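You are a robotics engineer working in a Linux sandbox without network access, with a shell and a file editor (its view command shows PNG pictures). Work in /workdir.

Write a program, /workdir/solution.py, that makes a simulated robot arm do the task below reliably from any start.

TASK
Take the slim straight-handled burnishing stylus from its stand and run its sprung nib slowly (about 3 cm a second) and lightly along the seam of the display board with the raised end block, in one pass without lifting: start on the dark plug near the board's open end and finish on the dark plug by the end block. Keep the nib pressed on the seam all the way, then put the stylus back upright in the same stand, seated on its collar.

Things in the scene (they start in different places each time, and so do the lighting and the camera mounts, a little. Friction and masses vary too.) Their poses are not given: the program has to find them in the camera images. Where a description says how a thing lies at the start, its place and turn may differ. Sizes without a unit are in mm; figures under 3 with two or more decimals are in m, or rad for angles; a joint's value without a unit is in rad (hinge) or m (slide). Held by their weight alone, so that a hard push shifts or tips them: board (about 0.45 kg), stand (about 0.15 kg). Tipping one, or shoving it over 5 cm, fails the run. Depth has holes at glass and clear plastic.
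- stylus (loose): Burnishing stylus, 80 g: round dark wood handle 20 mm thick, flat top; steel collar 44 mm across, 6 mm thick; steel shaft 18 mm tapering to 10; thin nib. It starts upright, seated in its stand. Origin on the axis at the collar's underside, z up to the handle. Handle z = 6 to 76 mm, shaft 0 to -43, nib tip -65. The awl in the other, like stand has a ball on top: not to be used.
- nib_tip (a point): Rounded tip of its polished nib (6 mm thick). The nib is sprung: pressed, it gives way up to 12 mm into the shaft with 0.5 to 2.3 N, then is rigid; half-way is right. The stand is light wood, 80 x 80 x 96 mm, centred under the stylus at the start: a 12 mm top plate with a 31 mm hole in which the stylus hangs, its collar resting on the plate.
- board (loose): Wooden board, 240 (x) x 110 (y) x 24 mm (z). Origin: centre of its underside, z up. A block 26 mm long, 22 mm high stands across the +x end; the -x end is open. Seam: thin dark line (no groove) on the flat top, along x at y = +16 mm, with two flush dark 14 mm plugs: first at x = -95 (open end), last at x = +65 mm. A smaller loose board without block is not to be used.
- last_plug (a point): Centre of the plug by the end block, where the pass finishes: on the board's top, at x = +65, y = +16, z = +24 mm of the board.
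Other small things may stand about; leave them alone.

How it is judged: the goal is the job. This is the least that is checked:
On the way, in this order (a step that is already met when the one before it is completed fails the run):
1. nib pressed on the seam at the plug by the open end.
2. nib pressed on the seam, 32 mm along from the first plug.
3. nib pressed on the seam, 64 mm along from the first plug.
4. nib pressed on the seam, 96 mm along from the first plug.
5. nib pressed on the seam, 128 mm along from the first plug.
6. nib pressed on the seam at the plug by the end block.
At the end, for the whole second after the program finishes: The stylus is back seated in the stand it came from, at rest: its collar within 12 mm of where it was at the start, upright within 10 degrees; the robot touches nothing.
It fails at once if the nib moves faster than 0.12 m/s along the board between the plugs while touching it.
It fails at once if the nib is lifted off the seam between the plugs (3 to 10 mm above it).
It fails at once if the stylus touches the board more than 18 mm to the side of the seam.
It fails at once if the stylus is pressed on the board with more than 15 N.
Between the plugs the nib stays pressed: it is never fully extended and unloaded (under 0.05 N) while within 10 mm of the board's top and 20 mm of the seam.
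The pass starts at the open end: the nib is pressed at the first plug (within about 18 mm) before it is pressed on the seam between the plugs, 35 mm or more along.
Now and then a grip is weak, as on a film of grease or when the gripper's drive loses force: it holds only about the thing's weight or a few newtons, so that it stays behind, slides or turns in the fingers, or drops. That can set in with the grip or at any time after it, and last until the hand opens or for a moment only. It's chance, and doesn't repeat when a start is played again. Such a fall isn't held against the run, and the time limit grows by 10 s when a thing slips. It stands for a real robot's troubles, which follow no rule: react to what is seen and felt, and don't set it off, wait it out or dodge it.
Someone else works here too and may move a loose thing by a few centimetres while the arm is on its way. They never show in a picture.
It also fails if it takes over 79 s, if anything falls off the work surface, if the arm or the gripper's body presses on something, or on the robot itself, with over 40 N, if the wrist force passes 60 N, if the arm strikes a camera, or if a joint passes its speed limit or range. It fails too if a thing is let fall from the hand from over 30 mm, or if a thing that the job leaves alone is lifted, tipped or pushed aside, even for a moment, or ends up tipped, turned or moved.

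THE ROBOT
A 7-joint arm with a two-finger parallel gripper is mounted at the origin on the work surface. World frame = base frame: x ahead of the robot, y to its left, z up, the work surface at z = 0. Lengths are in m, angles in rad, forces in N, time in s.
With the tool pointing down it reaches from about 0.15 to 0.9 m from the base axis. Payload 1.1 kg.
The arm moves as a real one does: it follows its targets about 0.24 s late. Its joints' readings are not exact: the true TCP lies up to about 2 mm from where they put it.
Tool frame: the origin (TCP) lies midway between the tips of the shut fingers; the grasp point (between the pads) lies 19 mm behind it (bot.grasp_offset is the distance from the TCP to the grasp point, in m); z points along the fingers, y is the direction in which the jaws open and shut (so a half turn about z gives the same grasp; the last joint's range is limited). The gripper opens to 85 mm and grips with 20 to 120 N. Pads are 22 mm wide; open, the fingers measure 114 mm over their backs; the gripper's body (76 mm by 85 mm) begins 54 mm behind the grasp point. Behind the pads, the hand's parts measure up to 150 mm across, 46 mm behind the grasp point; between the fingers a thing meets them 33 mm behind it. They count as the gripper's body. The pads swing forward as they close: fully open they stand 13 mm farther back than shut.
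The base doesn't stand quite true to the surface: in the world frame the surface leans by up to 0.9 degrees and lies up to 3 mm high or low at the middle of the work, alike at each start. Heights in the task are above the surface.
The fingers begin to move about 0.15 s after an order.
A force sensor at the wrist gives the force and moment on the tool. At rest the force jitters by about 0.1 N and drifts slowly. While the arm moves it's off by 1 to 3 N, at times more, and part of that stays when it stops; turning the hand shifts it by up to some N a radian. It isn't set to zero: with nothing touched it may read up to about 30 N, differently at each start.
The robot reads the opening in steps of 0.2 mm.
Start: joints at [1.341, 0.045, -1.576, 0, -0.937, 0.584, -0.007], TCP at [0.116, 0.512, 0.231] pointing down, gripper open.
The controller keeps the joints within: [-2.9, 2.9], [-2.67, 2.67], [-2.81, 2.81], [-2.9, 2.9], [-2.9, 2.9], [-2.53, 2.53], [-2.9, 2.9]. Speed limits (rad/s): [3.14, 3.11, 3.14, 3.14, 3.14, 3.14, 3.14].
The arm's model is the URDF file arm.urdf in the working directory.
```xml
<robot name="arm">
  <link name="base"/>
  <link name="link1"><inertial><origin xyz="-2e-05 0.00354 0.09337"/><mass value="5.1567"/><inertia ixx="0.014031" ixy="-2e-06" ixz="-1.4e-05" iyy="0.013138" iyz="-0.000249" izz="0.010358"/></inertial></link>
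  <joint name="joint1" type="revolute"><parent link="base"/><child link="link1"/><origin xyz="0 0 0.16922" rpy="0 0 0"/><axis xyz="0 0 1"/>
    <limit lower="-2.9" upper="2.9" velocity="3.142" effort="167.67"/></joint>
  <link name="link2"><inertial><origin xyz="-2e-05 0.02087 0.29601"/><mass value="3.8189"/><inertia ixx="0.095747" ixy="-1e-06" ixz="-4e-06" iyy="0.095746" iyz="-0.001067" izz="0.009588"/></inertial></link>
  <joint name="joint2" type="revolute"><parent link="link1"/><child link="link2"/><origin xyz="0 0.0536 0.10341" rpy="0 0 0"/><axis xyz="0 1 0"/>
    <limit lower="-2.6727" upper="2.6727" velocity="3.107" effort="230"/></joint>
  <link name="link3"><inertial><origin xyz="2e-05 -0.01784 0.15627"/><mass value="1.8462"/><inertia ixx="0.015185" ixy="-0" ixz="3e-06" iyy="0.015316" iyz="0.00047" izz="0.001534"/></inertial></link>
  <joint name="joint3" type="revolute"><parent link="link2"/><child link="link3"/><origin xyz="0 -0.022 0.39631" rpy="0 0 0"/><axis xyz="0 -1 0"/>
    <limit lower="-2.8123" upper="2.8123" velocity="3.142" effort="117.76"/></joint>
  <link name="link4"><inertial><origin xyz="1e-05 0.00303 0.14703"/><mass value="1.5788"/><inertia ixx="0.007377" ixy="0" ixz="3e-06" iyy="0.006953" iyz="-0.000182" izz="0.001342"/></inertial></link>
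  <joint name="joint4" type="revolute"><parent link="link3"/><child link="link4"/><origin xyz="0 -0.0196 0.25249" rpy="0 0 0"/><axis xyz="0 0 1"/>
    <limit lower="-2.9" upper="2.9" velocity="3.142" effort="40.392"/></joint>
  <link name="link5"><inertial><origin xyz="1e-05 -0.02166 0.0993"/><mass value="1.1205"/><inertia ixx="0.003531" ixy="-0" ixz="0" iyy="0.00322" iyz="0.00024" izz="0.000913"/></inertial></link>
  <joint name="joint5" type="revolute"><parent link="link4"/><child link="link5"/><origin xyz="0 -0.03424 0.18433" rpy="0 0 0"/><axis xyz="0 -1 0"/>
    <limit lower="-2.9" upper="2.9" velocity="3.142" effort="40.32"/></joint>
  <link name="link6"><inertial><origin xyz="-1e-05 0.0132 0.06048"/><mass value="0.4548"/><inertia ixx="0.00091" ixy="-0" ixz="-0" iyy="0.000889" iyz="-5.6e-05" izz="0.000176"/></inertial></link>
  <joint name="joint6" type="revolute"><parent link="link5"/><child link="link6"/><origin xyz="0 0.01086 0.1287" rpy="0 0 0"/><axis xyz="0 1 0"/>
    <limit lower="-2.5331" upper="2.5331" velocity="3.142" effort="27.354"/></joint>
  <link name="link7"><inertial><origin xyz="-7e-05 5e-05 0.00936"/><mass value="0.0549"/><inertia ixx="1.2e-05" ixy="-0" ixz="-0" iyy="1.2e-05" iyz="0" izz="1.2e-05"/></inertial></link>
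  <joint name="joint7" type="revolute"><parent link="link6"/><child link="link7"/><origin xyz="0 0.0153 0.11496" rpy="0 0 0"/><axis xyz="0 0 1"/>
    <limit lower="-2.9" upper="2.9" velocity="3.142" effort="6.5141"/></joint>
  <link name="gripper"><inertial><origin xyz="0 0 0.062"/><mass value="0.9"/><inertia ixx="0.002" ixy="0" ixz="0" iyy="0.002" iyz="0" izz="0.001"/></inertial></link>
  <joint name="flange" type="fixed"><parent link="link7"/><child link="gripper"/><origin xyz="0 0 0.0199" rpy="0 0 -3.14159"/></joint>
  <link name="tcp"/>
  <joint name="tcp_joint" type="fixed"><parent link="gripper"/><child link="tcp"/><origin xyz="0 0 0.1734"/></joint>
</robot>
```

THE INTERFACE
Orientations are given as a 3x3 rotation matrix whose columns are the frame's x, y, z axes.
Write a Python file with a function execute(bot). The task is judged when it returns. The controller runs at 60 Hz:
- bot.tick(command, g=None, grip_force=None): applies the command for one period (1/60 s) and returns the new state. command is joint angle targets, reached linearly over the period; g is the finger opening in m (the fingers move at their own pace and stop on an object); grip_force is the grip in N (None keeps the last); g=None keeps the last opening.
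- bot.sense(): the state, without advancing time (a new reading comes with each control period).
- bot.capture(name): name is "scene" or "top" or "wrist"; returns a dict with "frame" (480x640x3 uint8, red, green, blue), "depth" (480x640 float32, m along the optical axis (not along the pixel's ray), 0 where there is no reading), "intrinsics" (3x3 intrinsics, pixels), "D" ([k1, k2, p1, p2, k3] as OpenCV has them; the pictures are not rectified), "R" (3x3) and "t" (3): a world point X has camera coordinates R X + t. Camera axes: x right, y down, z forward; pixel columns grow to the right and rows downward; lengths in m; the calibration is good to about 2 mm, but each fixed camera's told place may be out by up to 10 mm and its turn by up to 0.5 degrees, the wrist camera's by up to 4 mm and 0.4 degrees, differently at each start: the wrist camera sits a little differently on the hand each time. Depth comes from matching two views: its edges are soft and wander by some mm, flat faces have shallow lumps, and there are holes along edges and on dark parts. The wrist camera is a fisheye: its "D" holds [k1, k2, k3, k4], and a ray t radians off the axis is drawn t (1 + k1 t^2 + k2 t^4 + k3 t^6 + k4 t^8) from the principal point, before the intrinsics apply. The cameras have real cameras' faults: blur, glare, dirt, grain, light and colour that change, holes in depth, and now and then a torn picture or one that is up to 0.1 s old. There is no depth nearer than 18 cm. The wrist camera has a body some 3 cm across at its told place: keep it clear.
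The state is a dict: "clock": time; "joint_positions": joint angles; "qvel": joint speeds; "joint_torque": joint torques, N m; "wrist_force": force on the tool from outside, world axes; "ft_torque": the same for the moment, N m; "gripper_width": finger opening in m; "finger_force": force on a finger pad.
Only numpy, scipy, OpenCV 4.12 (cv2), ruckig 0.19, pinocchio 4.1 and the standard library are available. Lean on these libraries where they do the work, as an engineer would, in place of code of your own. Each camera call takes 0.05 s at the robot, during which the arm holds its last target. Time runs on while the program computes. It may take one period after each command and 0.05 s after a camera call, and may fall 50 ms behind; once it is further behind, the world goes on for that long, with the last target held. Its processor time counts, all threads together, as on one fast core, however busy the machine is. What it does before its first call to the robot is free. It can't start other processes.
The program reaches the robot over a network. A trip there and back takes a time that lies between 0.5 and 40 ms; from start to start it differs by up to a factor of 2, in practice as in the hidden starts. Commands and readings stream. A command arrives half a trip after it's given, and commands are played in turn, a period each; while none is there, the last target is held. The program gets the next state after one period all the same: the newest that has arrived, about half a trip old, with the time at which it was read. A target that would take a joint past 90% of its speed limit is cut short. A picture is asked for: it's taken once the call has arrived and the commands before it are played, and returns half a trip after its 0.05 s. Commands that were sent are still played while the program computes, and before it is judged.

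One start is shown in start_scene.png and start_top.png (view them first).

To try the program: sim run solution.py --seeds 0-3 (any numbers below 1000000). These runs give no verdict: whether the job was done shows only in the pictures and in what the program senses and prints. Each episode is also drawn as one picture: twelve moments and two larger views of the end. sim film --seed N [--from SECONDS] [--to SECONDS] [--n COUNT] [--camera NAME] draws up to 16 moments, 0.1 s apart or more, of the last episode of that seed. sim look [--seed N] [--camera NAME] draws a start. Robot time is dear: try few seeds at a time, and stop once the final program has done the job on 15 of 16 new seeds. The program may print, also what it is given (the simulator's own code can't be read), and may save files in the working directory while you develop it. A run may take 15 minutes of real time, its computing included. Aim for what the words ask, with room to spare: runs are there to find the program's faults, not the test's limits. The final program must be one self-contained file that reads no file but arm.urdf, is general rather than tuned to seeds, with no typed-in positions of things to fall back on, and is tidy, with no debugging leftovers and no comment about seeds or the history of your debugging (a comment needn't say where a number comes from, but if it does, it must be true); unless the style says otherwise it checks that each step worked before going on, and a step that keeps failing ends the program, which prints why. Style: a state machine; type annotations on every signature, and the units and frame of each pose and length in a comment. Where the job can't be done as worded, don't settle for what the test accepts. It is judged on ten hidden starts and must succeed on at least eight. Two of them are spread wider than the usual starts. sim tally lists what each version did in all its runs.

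View /workdir/start_scene.png

View /workdir/start_top.png

```bash
cd /workdir; ls -la; sim --help; sim run --help; sim film --help; sim look --help; nproc; python3 --version; cat arm.urdf | head -20
```

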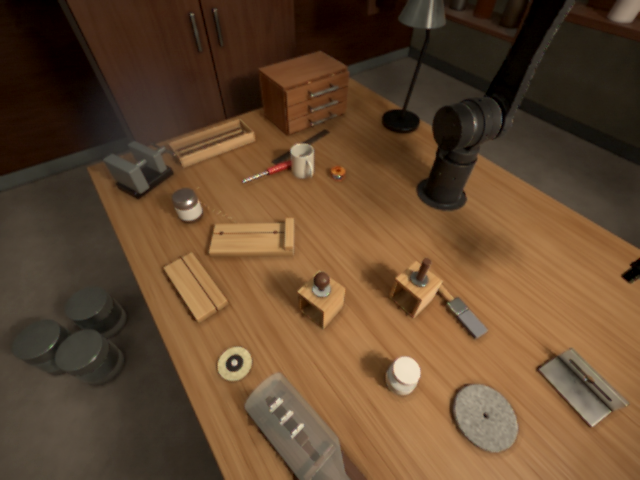

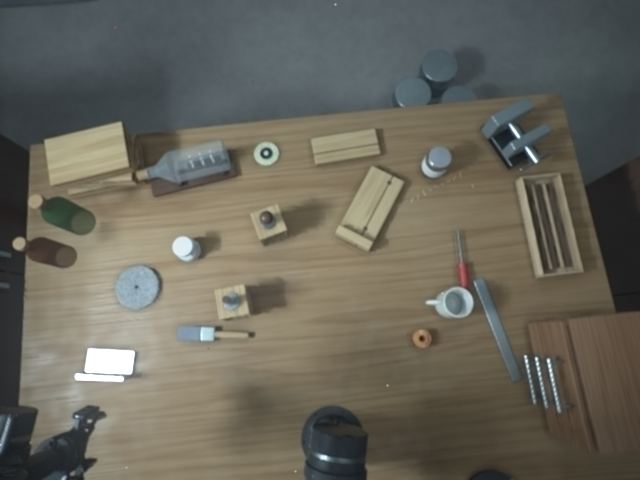

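```text
total 660
drwxr-xr-x  3 agent agent   4096 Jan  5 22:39 .
drwxr-xr-x 23 root  root    4096 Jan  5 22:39 ..
-rw-r--r--  1 agent agent   3468 Jan  1  1970 arm.urdf
drwxr-xr-x  2 agent agent   4096 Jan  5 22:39 pics
-rw-r--r--  1 agent agent 354148 Jan  1  1970 start_scene.png
-rw-r--r--  1 agent agent 299663 Jan  1  1970 start_top.png
usage: sim [-h] {run,look,film,tally} ...

positional arguments:
  {run,look,film,tally}

options:
  -h, --help            show this help message and exit
usage: sim run [-h] [--seeds SEEDS] [--film] program

positional arguments:
  program

options:
  -h, --help     show this help message and exit
  --seeds SEEDS
  --film
usage: sim film [-h] [--seed SEED] [--from START] [--to STOP] [--n N]
                [--camera CAMERA]

options:
  -h, --help       show this help message and exit
  --seed SEED
  --from START
  --to STOP
  --n N
  --camera CAMERA
usage: sim look [-h] [--seed SEED] [--camera CAMERA]

options:
  -h, --help       show this help message and exit
  --seed SEED
  --camera CAMERA
4
Python 3.13.15
<robot name="arm">
  <link name="base"/>
  <link name="link1"><inertial><origin xyz="-2e-05 0.00354 0.09337"/><mass value="5.1567"/><inertia ixx="0.014031" ixy="-2e-06" ixz="-1.4e-05" iyy="0.013138" iyz="-0.000249" izz="0.010358"/></inertial></link>
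  <joint name="joint1" type="revolute"><parent link="base"/><child link="link1"/><origin xyz="0 0 0.16922" rpy="0 0 0"/><axis xyz="0 0 1"/>
    <limit lower="-2.9" upper="2.9" velocity="3.142" effort="167.67"/></joint>
  <link name="link2"><inertial><origin xyz="-2e-05 0.02087 0.29601"/><mass value="3.8189"/><inertia ixx="0.095747" ixy="-1e-06" ixz="-4e-06" iyy="0.095746" iyz="-0.001067" izz="0.009588"/></inertial></link>
  <joint name="joint2" type="revolute"><parent link="link1"/><child link="link2"/><origin xyz="0 0.0536 0.10341" rpy="0 0 0"/><axis xyz="0 1 0"/>
    <limit lower="-2.6727" upper="2.6727" velocity="3.107" effort="230"/></joint>
  <link name="link3"><inertial><origin xyz="2e-05 -0.01784 0.15627"/><mass value="1.8462"/><inertia ixx="0.015185" ixy="-0" ixz="3e-06" iyy="0.015316" iyz="0.00047" izz="0.001534"/></inertial></link>
  <joint name="joint3" type="revolute"><parent link="link2"/><child link="link3"/><origin xyz="0 -0.022 0.39631" rpy="0 0 0"/><axis xyz="0 -1 0"/>
    <limit lower="-2.8123" upper="2.8123" velocity="3.142" effort="117.76"/></joint>
  <link name="link4"><inertial><origin xyz="1e-05 0.00303 0.14703"/><mass value="1.5788"/><inertia ixx="0.007377" ixy="0" ixz="3e-06" iyy="0.006953" iyz="-0.000182" izz="0.001342"/></inertial></link>
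  <joint name="joint4" type="revolute"><parent link="link3"/><child link="link4"/><origin xyz="0 -0.0196 0.25249" rpy="0 0 0"/><axis xyz="0 0 1"/>
    <limit lower="-2.9" upper="2.9" velocity="3.142" effort="40.392"/></joint>
  <link name="link5"><inertial><origin xyz="1e-05 -0.02166 0.0993"/><mass value="1.1205"/><inertia ixx="0.003531" ixy="-0" ixz="0" iyy="0.00322" iyz="0.00024" izz="0.000913"/></inertial></link>
  <joint name="joint5" type="revolute"><parent link="link4"/><child link="link5"/><origin xyz="0 -0.03424 0.18433" rpy="0 0 0"/><axis xyz="0 -1 0"/>
    <limit lower="-2.9" upper="2.9" velocity="3.142" effort="40.32"/></joint>
  <link name="link6"><inertial><origin xyz="-1e-05 0.0132 0.06048"/><mass value="0.4548"/><inertia ixx="0.00091" ixy="-0" ixz="-0" iyy="0.000889" iyz="-5.6e-05" izz="0.000176"/></inertial></link>
  <joint name="joint6" type="revolute"><parent link="link5"/><child link="link6"/><origin xyz="0 0.01086 0.1287" rpy="0 0 0"/><axis xyz="0 1 0"/>
    <limit lower="-2.5331" upper="2.5331" velocity="3.142" effort="27.354"/></joint>
```

```bash
cd /workdir; ls pics; mkdir -p dev data; cat > dev/grab.py <<'E'
import numpy as np, pickle, time, os
def execute(bot):
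    print([a for a in dir(bot) if not a.startswith('_')], bot.grasp_offset)
    s=bot.sense(); print(s)
    d={n:[bot.capture(n) for _ in range(2)] for n in ('scene','top','wrist')}
    for n in d:
        c=d[n][0]; print(n,list(c.keys()),c['intrinsics'],c['D'],c['R'],-c['R'].T@c['t'])
    d['s']=bot.sense(); print(d['s']['clock'])
    k=len([f for f in os.listdir('data') if f.startswith('g')])
    pickle.dump(d,open(f'data/g{k}.pkl','wb'))
E
time sim run dev/grab.py --seeds 0; ls data pics
```

```text
seed 0: ran (1.7 s)
  peaks (forces smoothed over 0.04 s; joint_speed as a share of its limit): {'wrist_N': 0.02, 'joint_speed': 0.0}
  printed:
    ['MotionError', 'capture', 'grasp_offset', 'sense', 'tick'] 0.0187
    {'clock': 0.0, 'joint_positions': array([ 1.34049883e+00,  4.52100293e-02, -1.57653765e+00,  7.53506660e-05,
           -9.36927325e-01,  5.84390245e-01, -7.49751869e-03]), 'qvel': array([-2.01098743e-03, -7.96232771e-04, -2.30000471e-03,  7.73891993e-05,
            1.80729903e-03,  3.30861817e-03,  3.22628053e-04]), 'joint_torque': array([ -0.08561284, -30.11379363,  21.33148524,  -0.6734779 ,
             1.4515699 ,   0.04299795,   0.06957348]), 'wrist_force': array([ 2.7615563 ,  5.33964979, -8.94595049]), 'ft_torque': array([ 0.13992685, -0.17269037, -0.06098642]), 'finger_force': 0.0, 'gripper_width': 0.085412}
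    scene ['frame', 'depth', 'intrinsics', 'D', 'R', 't'] [[329.51111111   0.         319.5       ]
     [  0.         329.51111111 239.5       ]
     [  0.           0.           1.        ]] [-0.0091  0.0116  0.      0.      0.    ] [[-0.81466996  0.57963326  0.01838873]
     [ 0.45874156  0.66350784 -0.59102752]
     [-0.35478027 -0.47305669 -0.80644177]] [0.82366364 0.40468853 0.79281948]
    top ['frame', 'depth', 'intrinsics', 'D', 'R', 't'] [[427.70666667   0.         319.5       ]
     [  0.         427.70666667 239.5       ]
     [  0.           0.           1.        ]] [-0.05  0.06  0.    0.    0.  ] [[-0.0290916  -0.99942579 -0.01737165]
     [-0.97937016  0.03197595 -0.19952853]
     [ 0.19996944  0.01120867 -0.97973802]] [ 0.29949745 -0.04321854  1.20475412]
    wrist ['frame', 'depth', 'intrinsics', 'D', 'R', 't'] [[247.032   0.    319.044]
     [  0.    247.128 241.428]
     [  0.      0.      1.   ]] [-0.02242  0.00425 -0.00316  0.00027] [[ 9.75190923e-01 -2.21365435e-01  8.88851479e-05]
     [-2.09203184e-01 -9.21480614e-01  3.27272832e-01]
     [-7.23649868e-02 -3.19172090e-01 -9.44929884e-01]] [0.11845375 0.59703759 0.37211156]
    0.3917
1 run
data:
g0.pkl

pics:

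real	0m6.019s
user	0m0.023s
sys	0m0.006s
```

```bash
cd /workdir; for s in 1 2 3 4 5 6; do sim look --seed $s --camera top; done; ls pics; sim tally
```

```bash
cd /workdir; cat > dev/v0.py <<'E'
import pickle,numpy as np,cv2,pinocchio as pin
d=pickle.load(open('data/g0.pkl','rb'))
m=pin.buildModelFromUrdf('arm.urdf');da=m.createData()
pin.framesForwardKinematics(m,da,d['s']['joint_positions']);T=da.oMf[m.getFrameId('tcp')];print(T)
c=d['wrist'][0];print(T.rotation.T@c['R'].T, T.rotation.T@(-c['R'].T@c['t']-T.translation))
rows=[]
for n in ('scene','top','wrist'):
    c=d[n][0]
    uv=np.stack(np.meshgrid(np.arange(640.),np.arange(480.)),-1).reshape(-1,1,2)
    r=(cv2.fisheye.undistortPoints if n=='wrist' else cv2.undistortPoints)(uv,c['intrinsics'],np.array(c['D'])).reshape(480,640,2)
    P=(np.dstack([r,np.ones((480,640))])*c['depth'][...,None]-c['t'])@c['R']
    h=cv2.applyColorMap(np.clip((P[...,2]+.02)/.2*255,0,255).astype(np.uint8),cv2.COLORMAP_TURBO);h[c['depth']==0]=0
    rows.append(np.hstack([c['frame'][...,::-1],h]))
cv2.imwrite('pics/a.png',np.vstack(rows))
E
python3 dev/v0.py
```

View /workdir/pics/a.png

```text
picture: /workdir/pics/look_1.png
picture: /workdir/pics/look_2.png
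picture: /workdir/pics/look_3.png
picture: /workdir/pics/look_4.png
picture: /workdir/pics/look_5.png
picture: /workdir/pics/look_6.png
look_1.png
look_2.png
look_3.png
look_4.png
look_5.png
look_6.png
version 1, dev/grab.py: 1 runs, on seeds 0; peak wrist force 0 N, highest fall 0 mm, largest shift of a thing to be left alone 0 mm
The program as it stands hasn't run.
```

```text
  R =
    0.220961     0.975283 -0.000410688
    0.975282    -0.220961   -0.0014284
 -0.00148384 -8.49153e-05    -0.999999
  p = 0.115889 0.511604 0.230579

[[-4.14582088e-04 -9.45414375e-01 -3.25870354e-01]
 [ 9.99999899e-01 -4.48387925e-04  2.86320713e-05]
 [-1.73185503e-04 -3.25870309e-01  9.45414466e-01]] [ 0.08367893 -0.01638852 -0.14165501]
```

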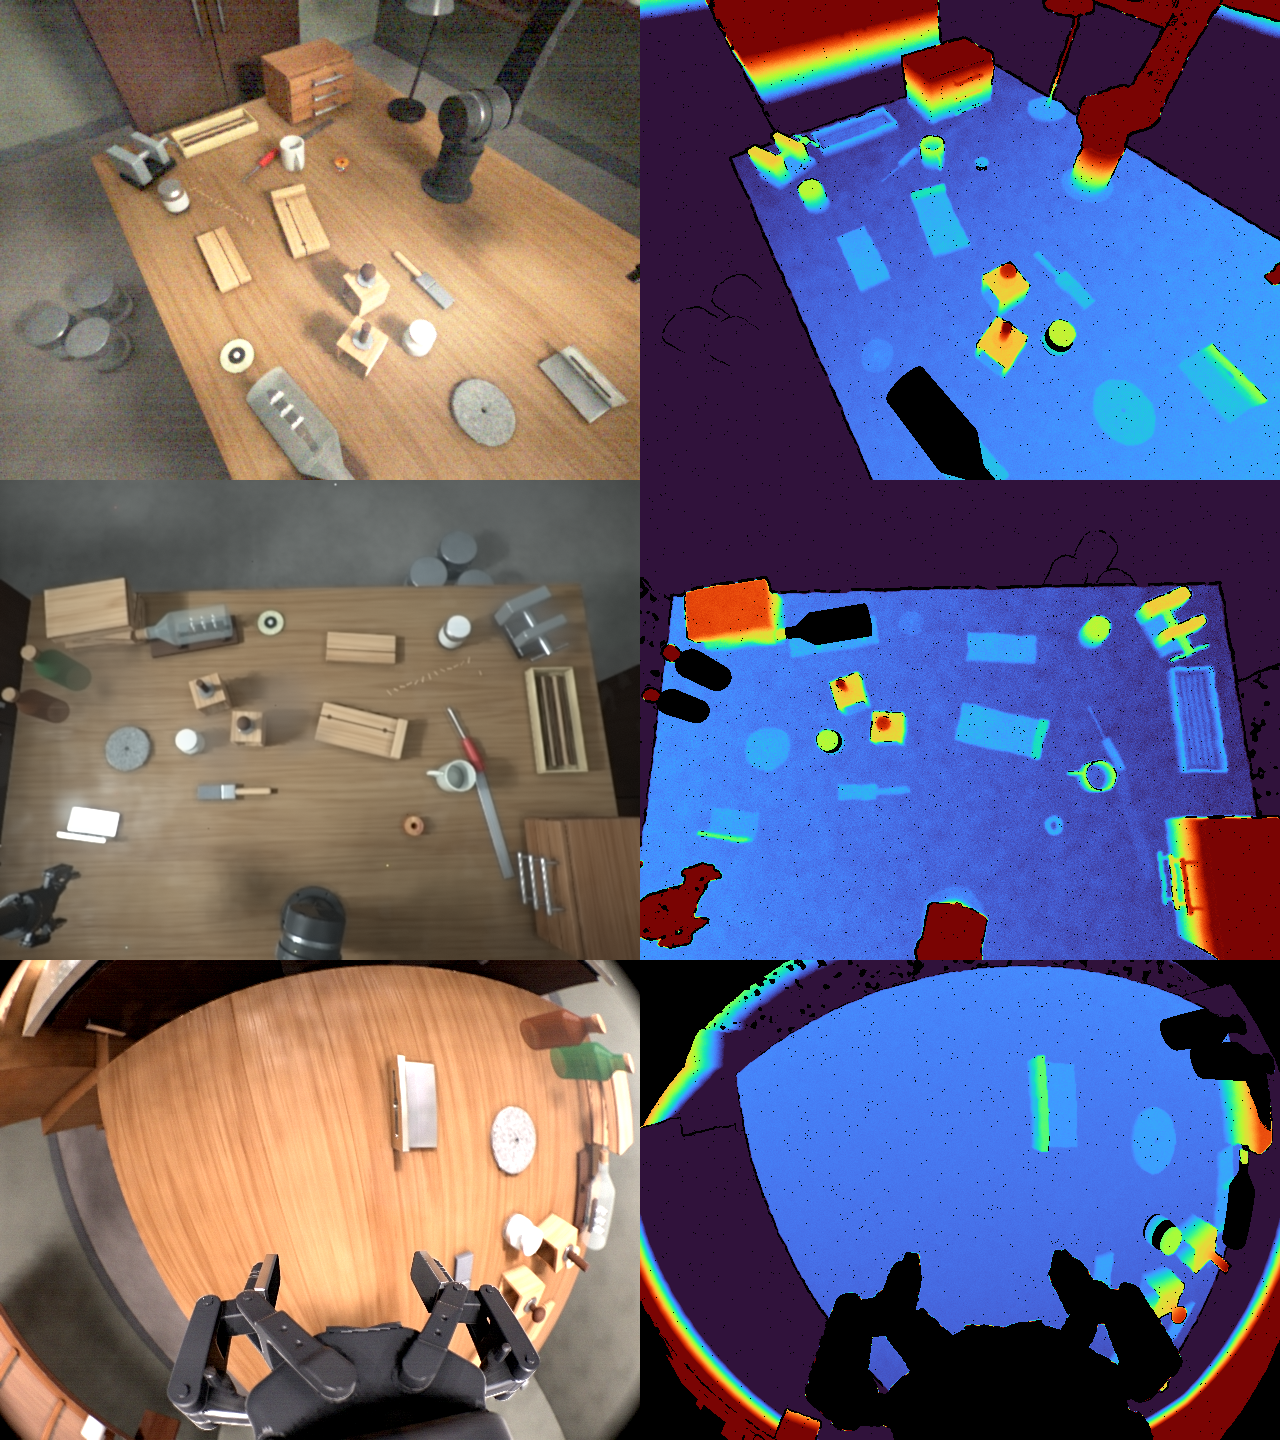

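```bash
cd /workdir; python3 -c "
import cv2,numpy as np
I=[cv2.imread(f'pics/look_{i}.png') for i in range(1,7)];print(I[0].shape)
cv2.imwrite('pics/a.png',np.vstack([np.hstack(I[i:i+2]) for i in (0,2,4)]))"
```

View /workdir/pics/a.png

```text
(480, 640, 3)
```

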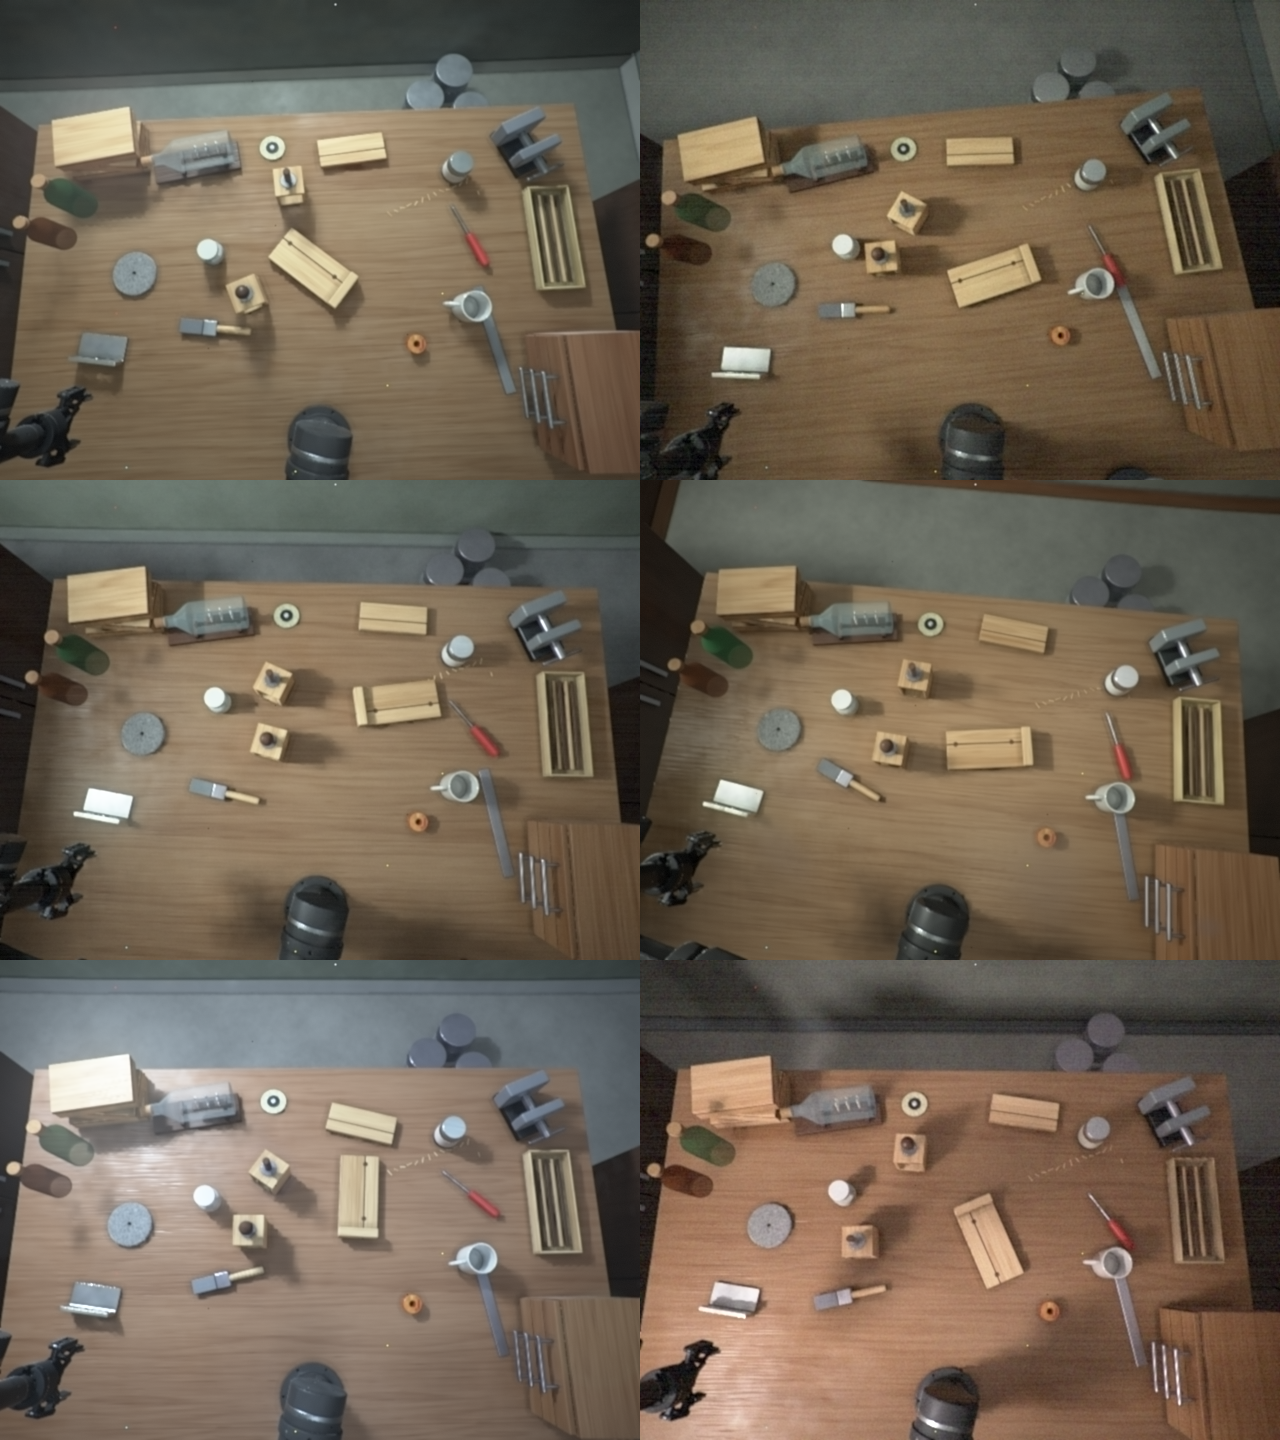

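```bash
cd /workdir; cat > dev/base.py <<'E'
from __future__ import annotations
from dataclasses import dataclass
from typing import Any, Callable
import cv2, numpy as np, pinocchio as pin, ruckig
cv2.setNumThreads(1)
DT=1/60
REST=np.array([0,0.2,-1.4,0,-0.9,0.6,0])
def down(yaw):
    c,s=np.cos(yaw),np.sin(yaw)
    return np.array([[c,s,0],[s,-c,0],[0,0,-1.]])
def wrap(a): return (a+np.pi)%(2*np.pi)-np.pi
class Arm:
    def __init__(s,bot):
        s.model=pin.buildModelFromUrdf('arm.urdf');s.data=s.model.createData();s.f=s.model.getFrameId('tcp')
        s.bot=bot;s.state=bot.sense();s.q=np.array(s.state['joint_positions'])
    def fk(s,q):
        pin.framesForwardKinematics(s.model,s.data,q);return s.data.oMf[s.f].copy()
    def ik(s,T,q,pull=0.):
        q=q.copy()
        for i in range(100):
            e=pin.log6(s.fk(q).actInv(T)).vector
            if np.abs(e).max()<1e-6 and (pull==0 or i>30): return q
            J=pin.computeFrameJacobian(s.model,s.data,q,s.f)
            Ji=J.T@np.linalg.inv(J@J.T+1e-5*np.eye(6))
            d=Ji@e
            if i<30: d+=(np.eye(7)-Ji@J)@(pull*(REST-q)*[0,1,1,1,1,1,0])
            q+=d*min(1,.3/max(np.abs(d).max(),1e-9))
        raise RuntimeError('ik')
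    def tick(s,q,**k): s.q=q;s.state=s.bot.tick(q,**k)
    def wait(s,t,**k):
        for _ in range(round(t/DT)): s.tick(s.q,**k)
    def prof(s,v,a):
        i=ruckig.InputParameter(1);i.current_position=[0];i.target_position=[1];i.max_velocity=[v];i.max_acceleration=[a];i.max_jerk=[a*8]
        t=ruckig.Trajectory(1);ruckig.Ruckig(1).calculate(i,t)
        return [t.at_time(min(x,t.duration))[0][0] for x in np.arange(DT,t.duration+DT,DT)]
    def swing(s,p,yaw):
        q=REST.copy();q[0]=np.arctan2(p[1],p[0]);q[6]=wrap(q[0]-yaw)
        q=s.ik(pin.SE3(down(yaw),np.array(p,float)),q,.3);q0=s.q;d=np.abs(q-q0)+1e-6
        assert abs(q[6])<2.85
        for u in s.prof((np.array([1,1,1,1.5,1.5,1.5,2.3])/d).min(),(np.array([2,2,2,4,4,4,6])/d).min()): s.tick(q0+u*(q-q0))
    def line(s,p,v=.2,a=.8):
        T=s.fk(s.q);p0=T.translation.copy();d=np.linalg.norm(p-p0)+1e-6
        for u in s.prof(v/d,a/d): s.tick(s.ik(pin.SE3(T.rotation,p0+u*(p-p0)),s.q))
RAYS={}
def points(c):
    k=c['intrinsics'].tobytes()
    if k not in RAYS:
        uv=np.stack(np.meshgrid(np.arange(640.),np.arange(480.)),-1).reshape(-1,1,2)
        r=(cv2.fisheye.undistortPoints if len(c['D'])==4 else cv2.undistortPoints)(uv,c['intrinsics'],np.array(c['D'])).reshape(480,640,2)
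        RAYS[k]=np.dstack([r,np.ones((480,640))]).astype(np.float32)
    ok=(c['depth']>0)&(np.abs(RAYS[k]).max(-1)<2)
    return (RAYS[k][ok]*c['depth'][ok][:,None]-c['t'])@c['R']
def plane(P):
    P=P[(np.abs(P[:,2])<.04)&(np.hypot(P[:,0],P[:,1])<.9)][::10];A=np.c_[P[:,:2],np.ones(len(P))];w=np.array([0,0,np.median(P[:,2])])
    for t in (.02,.01,.006,.004,.003):
        m=np.abs(A@w-P[:,2])<t;w=np.linalg.lstsq(A[m],P[m,2],rcond=None)[0]
    return w
def hmap(P,w,lo,n,cell):
    h=P[:,2]-P[:,:2]@w[:2]-w[2];ij=np.round((P[:,:2]-lo)/cell).astype(int);m=((ij>=0)&(ij<n)).all(1)&(h>-.03)&(h<.22)
    H=np.full((n[1],n[0]),np.nan,np.float32);np.fmax.at(H,(ij[m,1],ij[m,0]),h[m].astype(np.float32));return H
def match(H,cell,shape,r,yaws,bands):
    k=int(r/cell);g=np.arange(-k,k+1)*cell;X,Y=np.meshgrid(g,g)
    L=[np.where(np.isnan(H),0,np.where((H>a)&(H<b),1,-1)).astype(np.float32) for a,b in bands]
    S=[]
    for y in yaws:
        ms=shape(np.cos(y)*X+np.sin(y)*Y,-np.sin(y)*X+np.cos(y)*Y)
        S.append(sum(cv2.filter2D(l,-1,(m/m.sum()).astype(np.float32)) for l,m in zip(L,ms))/len(L))
    S=np.array(S);return S.max(0),yaws[S.argmax(0)]
def bshape(x,y):
    ins=(abs(x)<.12)&(abs(y)<.055);return ins&(x<.094),ins&(x>=.094),~ins&(abs(x)<.135)&(abs(y)<.07)
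def sshape(x,y):
    m=np.maximum(abs(x),abs(y));r=np.hypot(x,y);return (m<.04)&(r>.02),r<.009,(m>.046)&(m<.06)
def survey(c):
    P=points(c);w=plane(P);lo=np.array([0,-.7]);H=hmap(P,w,lo,np.array([225,350]),.004)
    S,Y=match(H,.004,bshape,.155,np.radians(np.arange(0,360,6.)),[(.016,.033),(.033,.056),(-.02,.016)])
    j,i=np.unravel_index(S.argmax(),S.shape);b=(lo+.004*np.array([i,j]),Y[j,i],S[j,i])
    S,Y=match(H,.004,sshape,.085,np.radians(np.arange(0,90,10.)),[(.083,.112),(.125,.21),(-.02,.07)]);st=[]
    for _ in range(3):
        j,i=np.unravel_index(S.argmax(),S.shape);st.append((lo+.004*np.array([i,j]),Y[j,i],S[j,i],(H[max(j-8,0):j+9,max(i-8,0):i+9]>.14).sum()));cv2.circle(S,(int(i),int(j)),18,-1,-1)
    return w,b,st
class Rec:
    def __init__(s,bot): s.b=bot;s.log=[];s.caps=[];s.grasp_offset=bot.grasp_offset;s.marks=[]
    def sense(s): return s.b.sense()
    def tick(s,q,*a,**k):
        r=s.b.tick(q,*a,**k);s.log.append((np.array(q),r));return r
    def capture(s,n):
        c=s.b.capture(n);s.caps.append((n,len(s.log),c));return c
    def mark(s,n): s.marks.append((n,len(s.log)))
    def save(s,pre):
        import pickle
        c=s.caps[0][2];name=f"data/{pre}_{int(abs(c['t'][0])*1e6)%100000}.pkl";print(name)
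        pickle.dump((s.log,s.caps,s.marks),open(name,'wb'))
E
cat dev/base.py > dev/p1.py; cat >> dev/p1.py <<'E'
def execute(bot):
    bot=Rec(bot);a=Arm(bot)
    w,b,st=survey(bot.capture('top'));bot.capture('scene');print(w,b,*st,sep='\n')
    st=sorted(st[:2],key=lambda s:-s[3])
    a.line(a.fk(a.q).translation+[0,0,.07])
    def look(p,yaw,z):
        a.swing([*p,z],yaw);a.wait(.7);bot.capture('wrist')
    p=st[0][0];az=np.arctan2(p[1],p[0]);look(p,az+np.pi/2,.24)
    p=st[1][0];az=np.arctan2(p[1],p[0])
    for d in (1,0,-1): look(p,az+d*np.pi/2,.23)
    p=b[0];az=np.arctan2(p[1],p[0]);a.swing([*p,.25],az-np.pi/2)
    for d in (-1,0,1): look(p,az+d*np.pi/2,.2)
    bot.save('p1')
E
time sim run dev/p1.py --seeds 0-2
```

```text
seed 0: ran (17.67 s, 0.83 s of it while the program computed)
  peaks (forces smoothed over 0.04 s; joint_speed as a share of its limit): {'wrist_N': 1.23, 'joint_speed': 0.67}
  printed:
    [-0.00081385  0.0166252   0.00351883]
    (array([ 0.508, -0.144]), np.float64(4.39822971502571), np.float32(0.82151604))
    (array([0.516, 0.164]), np.float64(0.0), np.float32(0.84136146), np.int64(58))
    (array([0.616, 0.272]), np.float64(0.3490658503988659), np.float32(0.7943525), np.int64(31))
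    (array([0.804, 0.488]), np.float64(0.0), np.float32(0.2840354), np.int64(1))
    data/p1_13552.pkl
seed 1: ran (17.73 s, 0.83 s of it while the program computed)
  peaks (forces smoothed over 0.04 s; joint_speed as a share of its limit): {'wrist_N': 1.02, 'joint_speed': 0.67}
  printed:
    [-0.0021571   0.02125113 -0.00100249]
    (array([0.452, 0.012]), np.float64(3.9793506945470716), np.float32(0.8487206))
    (array([0.38 , 0.192]), np.float64(0.3490658503988659), np.float32(0.8413978), np.int64(61))
    (array([0.688, 0.064]), np.float64(0.0), np.float32(0.7710318), np.int64(25))
    (array([0.784, 0.5  ]), np.float64(0.0), np.float32(0.24713063), np.int64(0))
    data/p1_11118.pkl
seed 2: ran (17.35 s, 0.82 s of it while the program computed)
  peaks (forces smoothed over 0.04 s; joint_speed as a share of its limit): {'wrist_N': 1.19, 'joint_speed': 0.67}
  printed:
    [0.00440526 0.01598121 0.00834176]
    (array([ 0.428, -0.112]), np.float64(4.9218284906240095), np.float32(0.86082155))
    (array([0.504, 0.188]), np.float64(0.0), np.float32(0.826282), np.int64(61))
    (array([0.624, 0.104]), np.float64(1.0471975511965976), np.float32(0.8048255), np.int64(26))
    (array([0.804, 0.488]), np.float64(0.0), np.float32(0.27045175), np.int64(0))
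    data/p1_32213.pkl
seed 0 drawn, picture: /workdir/pics/film_4_0.png
seed 1 drawn, picture: /workdir/pics/film_4_1.png
seed 2 drawn, picture: /workdir/pics/film_4_2.png
3 run

real	0m20.373s
user	0m0.021s
sys	0m0.006s
```

```bash
cd /workdir; cat > dev/v1.py <<'E'
import pickle,glob,sys;sys.path.insert(0,'dev')
from base import *
np.set_printoptions(precision=4,suppress=True,linewidth=150)
class B:
    def sense(s): return {'joint_positions':REST}
a=Arm(B());rows=[]
for f in sorted(glob.glob('data/p1*')):
    log,caps,_=pickle.load(open(f,'rb'))
    W=[c for c in caps if c[0]=='wrist']
    for n,i,c in W:
        T=a.fk(log[i-1][1]['joint_positions']);Tc=a.fk(log[i-1][0])
        print(T.rotation.T@(-c['R'].T@c['t']-T.translation),(T.translation-Tc.translation)*1e3,plane(points(c)))
    rows.append(np.hstack([W[k][2]['frame'][...,::-1] for k in (0,1,4)]))
cv2.imwrite('pics/a.png',np.vstack(rows))
E
python3 dev/v1.py; python3 -c "import matplotlib"
```

View /workdir/pics/a.png

```text
[ 0.0836 -0.0164 -0.1416] [-0.0996  0.3265  0.1637] [ 0.0053  0.0094 -0.0006]
[ 0.0836 -0.0164 -0.1416] [-0.2336  0.3848  0.28  ] [ 0.0029  0.0081 -0.0005]
[ 0.0837 -0.0164 -0.1417] [-0.0158  0.0419  0.0094] [ 0.0033  0.011  -0.001 ]
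[ 0.0837 -0.0164 -0.1417] [-0.0172  0.0424  0.0089] [ 0.006   0.0106 -0.0028]
[ 0.0837 -0.0164 -0.1416] [0.0879 0.0356 0.2164] [ 0.0056  0.0104 -0.002 ]
[ 0.0837 -0.0164 -0.1417] [0.008  0.0336 0.0139] [ 0.003   0.0107 -0.0007]
[ 0.0837 -0.0164 -0.1417] [0.007  0.0346 0.0129] [ 0.0025  0.0081 -0.0005]
[ 0.0836 -0.0164 -0.1416] [-0.2563  0.4142  0.2577] [0.0004 0.008  0.0023]
[ 0.0837 -0.0164 -0.1416] [-0.0781 -0.2056  0.2064] [0.0011 0.0079 0.0029]
[ 0.0837 -0.0164 -0.1417] [-0.0197  0.0224  0.0045] [ 0.0032  0.0157 -0.0005]
[ 0.0837 -0.0164 -0.1417] [-0.0181  0.0237  0.006 ] [ 0.0109  0.0137 -0.0048]
[ 0.0837 -0.0164 -0.1416] [0.0935 0.0128 0.2425] [ 0.0079  0.0076 -0.0037]
[ 0.0837 -0.0164 -0.1417] [0.0172 0.0292 0.0153] [ 0.0032  0.0141 -0.0003]
[ 0.0837 -0.0164 -0.1417] [0.0171 0.029  0.0155] [-0.0034  0.0094  0.0023]
[ 0.0836 -0.0164 -0.1416] [-0.2863  0.412   0.2849] [ 0.0087  0.0124 -0.0032]
[ 0.0836 -0.0164 -0.1416] [-0.2239  0.4107  0.1915] [ 0.0081  0.0109 -0.0036]
[ 0.0837 -0.0164 -0.1417] [-0.0152  0.0404  0.0023] [ 0.0063  0.0065 -0.002 ]
[ 0.0837 -0.0164 -0.1417] [-0.0139  0.0414  0.0042] [0.0017 0.0082 0.0006]
[ 0.0837 -0.0164 -0.1416] [0.0972 0.0129 0.2254] [-0.001   0.0087  0.0002]
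[ 0.0837 -0.0164 -0.1417] [0.0167 0.0294 0.0137] [ 0.0024  0.005  -0.0016]
[ 0.0837 -0.0164 -0.1417] [0.0153 0.0306 0.0125] [ 0.0059  0.0084 -0.0027]
Traceback (most recent call last):
  File "<string>", line 1, in <module>
    import matplotlib
ModuleNotFoundError: No module named 'matplotlib'
```

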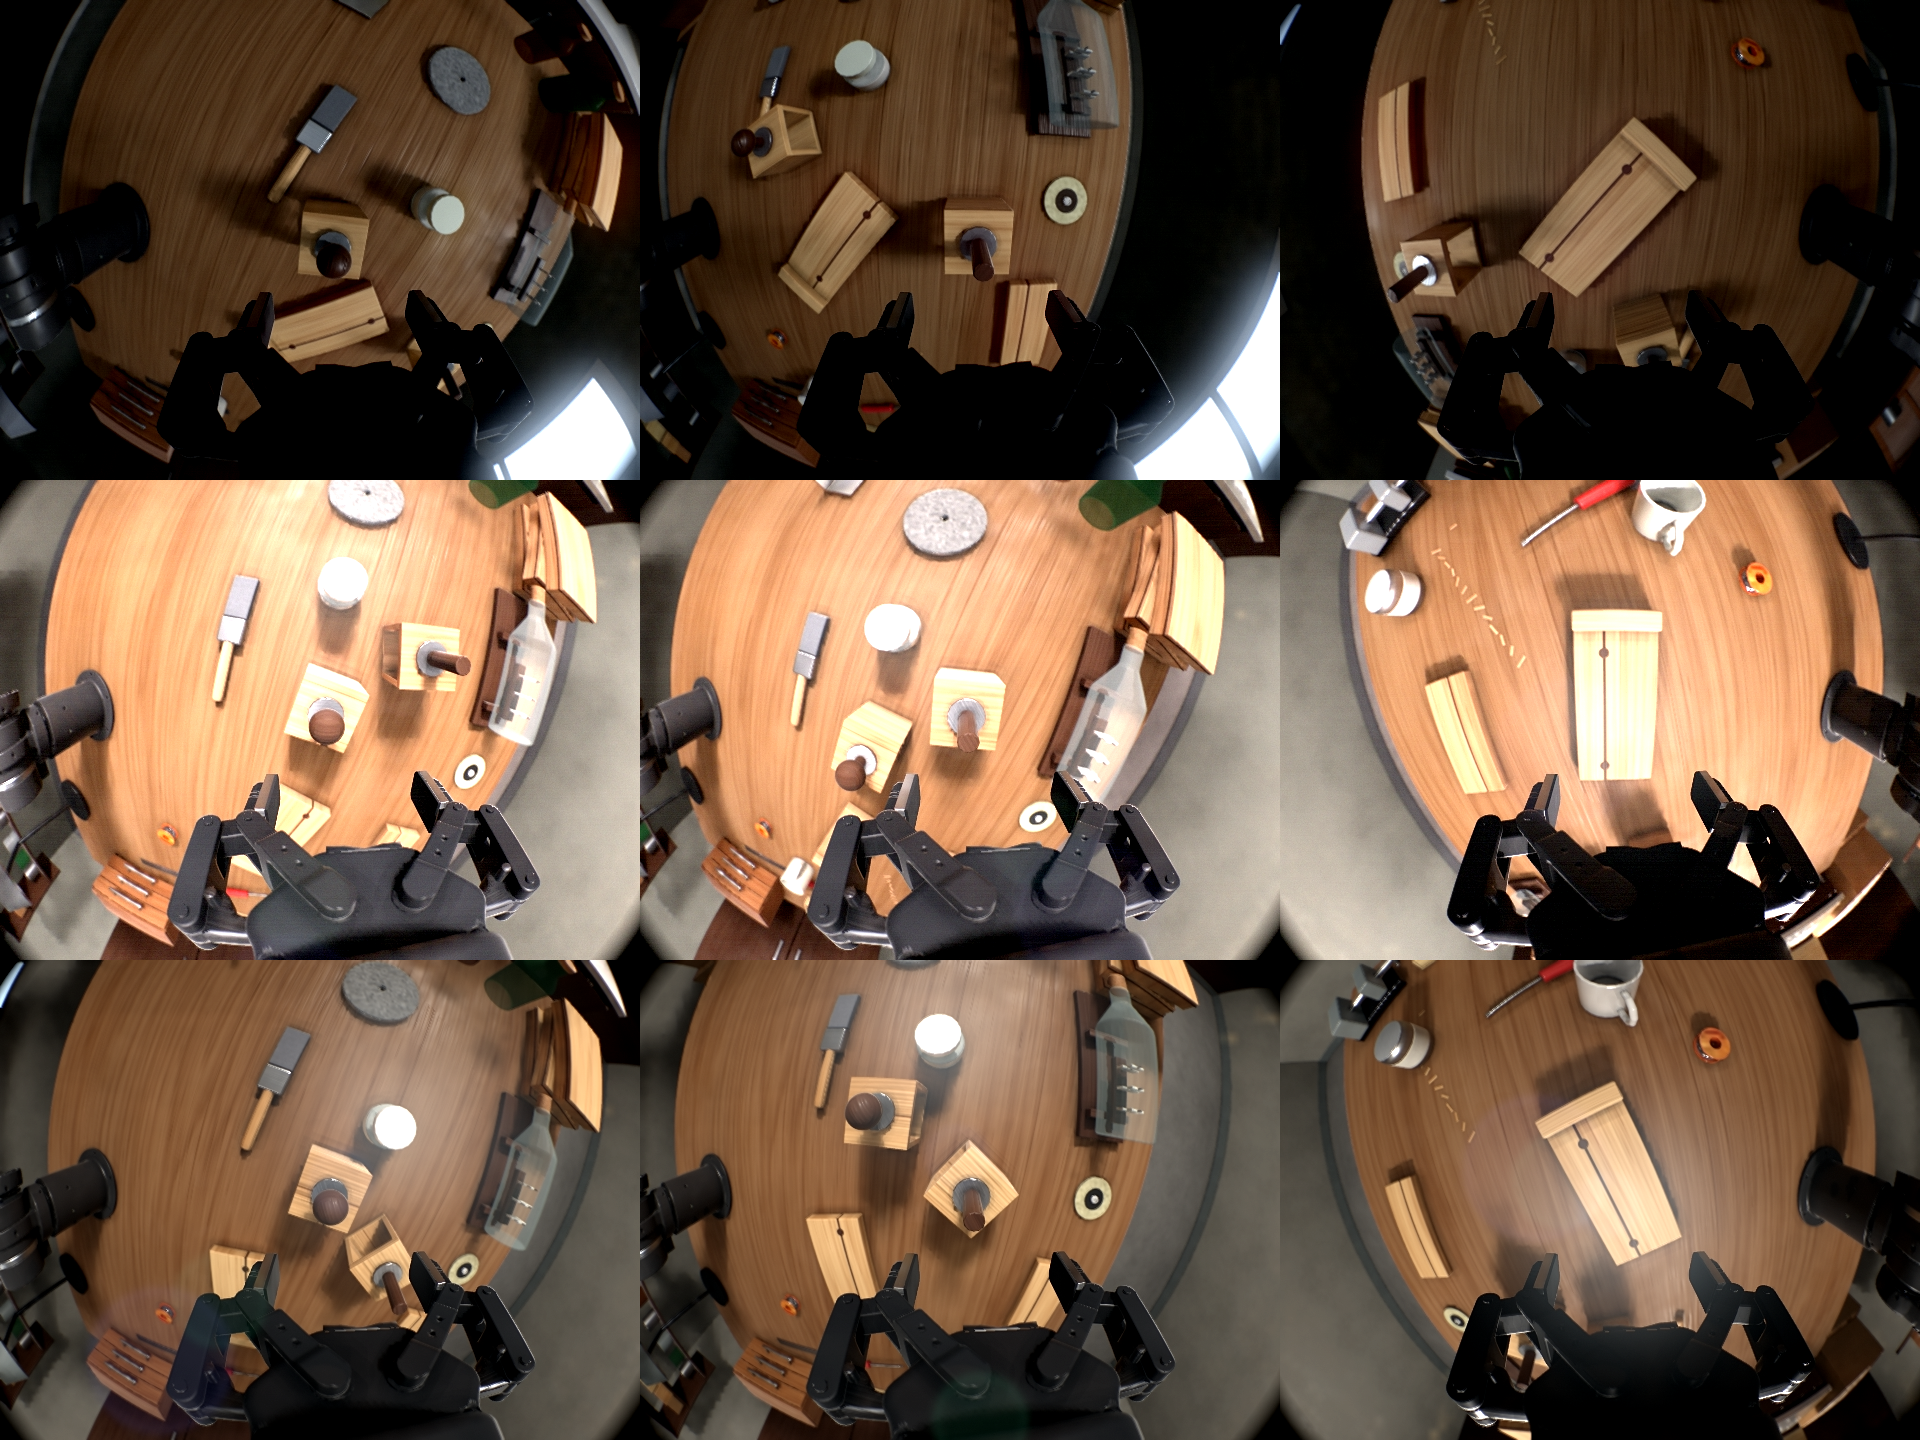

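```bash
cd /workdir; cat > dev/v2.py <<'E'
import pickle,glob,sys;sys.path.insert(0,'dev')
from base import *
np.set_printoptions(precision=1,suppress=True,linewidth=170)
def proj(c,X):
    Y=X.reshape(-1,3)@c['R'].T+c['t']
    return cv2.fisheye.distortPoints((Y[:,:2]/Y[:,2:])[:,None],c['intrinsics'],np.array(c['D'])).reshape(*X.shape[:-1],2).astype(np.float32)
rows=[]
for f in sorted(glob.glob('data/p1*')):
    log,caps,_=pickle.load(open(f,'rb'));w0,b,st=survey(caps[0][2]);st=sorted(st[:2],key=lambda s:-s[3])
    W=[c[2] for c in caps if c[0]=='wrist'];r=[];r2=[];print(f)
    for k,c in enumerate(W[:4]):
        P=points(c);p=st[k>0][0];w=plane(P[np.hypot(*(P[:,:2]-p).T)<.25]);h=P[:,2]-P[:,:2]@w[:2]-w[2];d=np.hypot(*(P[:,:2]-p).T)
        pl=(d<.07)&(abs(h-.096)<.005);top=(d<.04)&(h>.164)&(h<.2)
        R=cv2.minAreaRect((P[pl,:2]*1e3).astype(np.float32))
        print('plate',np.array(R[0]),np.array(R[1]),'z %.1f h %.1f'%(np.median(P[pl,2])*1e3,np.median(h[pl])*1e3),'top',P[top].mean(0)*1e3,top.sum(),np.percentile(h[top],[50,90])*1e3)
        H=hmap(P,w,p-.075,np.array([100,100]),.0015);im=cv2.applyColorMap(np.clip(np.nan_to_num(H)/.2*255,0,255).astype(np.uint8),cv2.COLORMAP_TURBO);im[np.isnan(H)]=0
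        r.append(cv2.resize(im,(240,240),interpolation=0));r.append(cv2.resize(c['frame'][180:300,270:390,::-1],(240,240),interpolation=cv2.INTER_CUBIC))
    rows.append(np.hstack(r))
    for c in W[4:]:
        P=points(c);p=b[0];w=plane(P[np.hypot(*(P[:,:2]-p).T)<.25]);Rz=down(b[1])[:2,:2]*[1,-1];L=(P[:,:2]-p)@Rz
        m=(abs(L[:,0]+.015)<.085)&(abs(L[:,1])<.04);wb=np.linalg.lstsq(np.c_[P[m,:2],np.ones(m.sum())],P[m,2],rcond=None)[0];o=[]
        for x in (-.095,.065):
            g=np.arange(-50,51)*.0005;XY=np.dstack(np.meshgrid(g,g))+p+Rz@[x,.016];X=np.dstack([XY,XY@wb[:2]+wb[2]])
            I=cv2.remap(c['frame'][...,1],proj(c,X),None,1).astype(np.float32);T=(np.hypot(*np.meshgrid(g[30:71],g[30:71]))>.007).astype(np.float32)
            _,s,_,l=cv2.minMaxLoc(cv2.matchTemplate(I,T,cv2.TM_CCOEFF_NORMED));o.append(X[l[1]+20,l[0]+20]*1e3)
        print('plugs',*o,'%.1f s %.2f'%(np.linalg.norm(o[0]-o[1]),s),'h %.1f'%(((wb-w)@[*p,1])*1e3),wb[:2]*1e3,w[:2]*1e3,'rms %.2f'%(1e3*np.std(P[m,2]-P[m,:2]@wb[:2])))
cv2.imwrite('pics/a.png',np.vstack(rows))
E
python3 dev/v2.py
```

View /workdir/pics/a.png

```text
data/p1_11118.pkl
/workdir/dev/v2.py:15: RuntimeWarning: Mean of empty slice.
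  print('plate',np.array(R[0]),np.array(R[1]),'z %.1f h %.1f'%(np.median(P[pl,2])*1e3,np.median(h[pl])*1e3),'top',P[top].mean(0)*1e3,top.sum(),np.percentile(h[top],[50,90])*1e3)
numpy/_core/_methods.py:136: RuntimeWarning: invalid value encountered in divide
  ret = um.true_divide(
Traceback (most recent call last):
  File "/workdir/dev/v2.py", line 15, in <module>
    print('plate',np.array(R[0]),np.array(R[1]),'z %.1f h %.1f'%(np.median(P[pl,2])*1e3,np.median(h[pl])*1e3),'top',P[top].mean(0)*1e3,top.sum(),np.percentile(h[top],[50,90])*1e3)
                                                                                                                                                 ~~~~~~~~~~~~~^^^^^^^^^^^^^^^^
IndexError: index -1 is out of bounds for axis 0 with size 0
```

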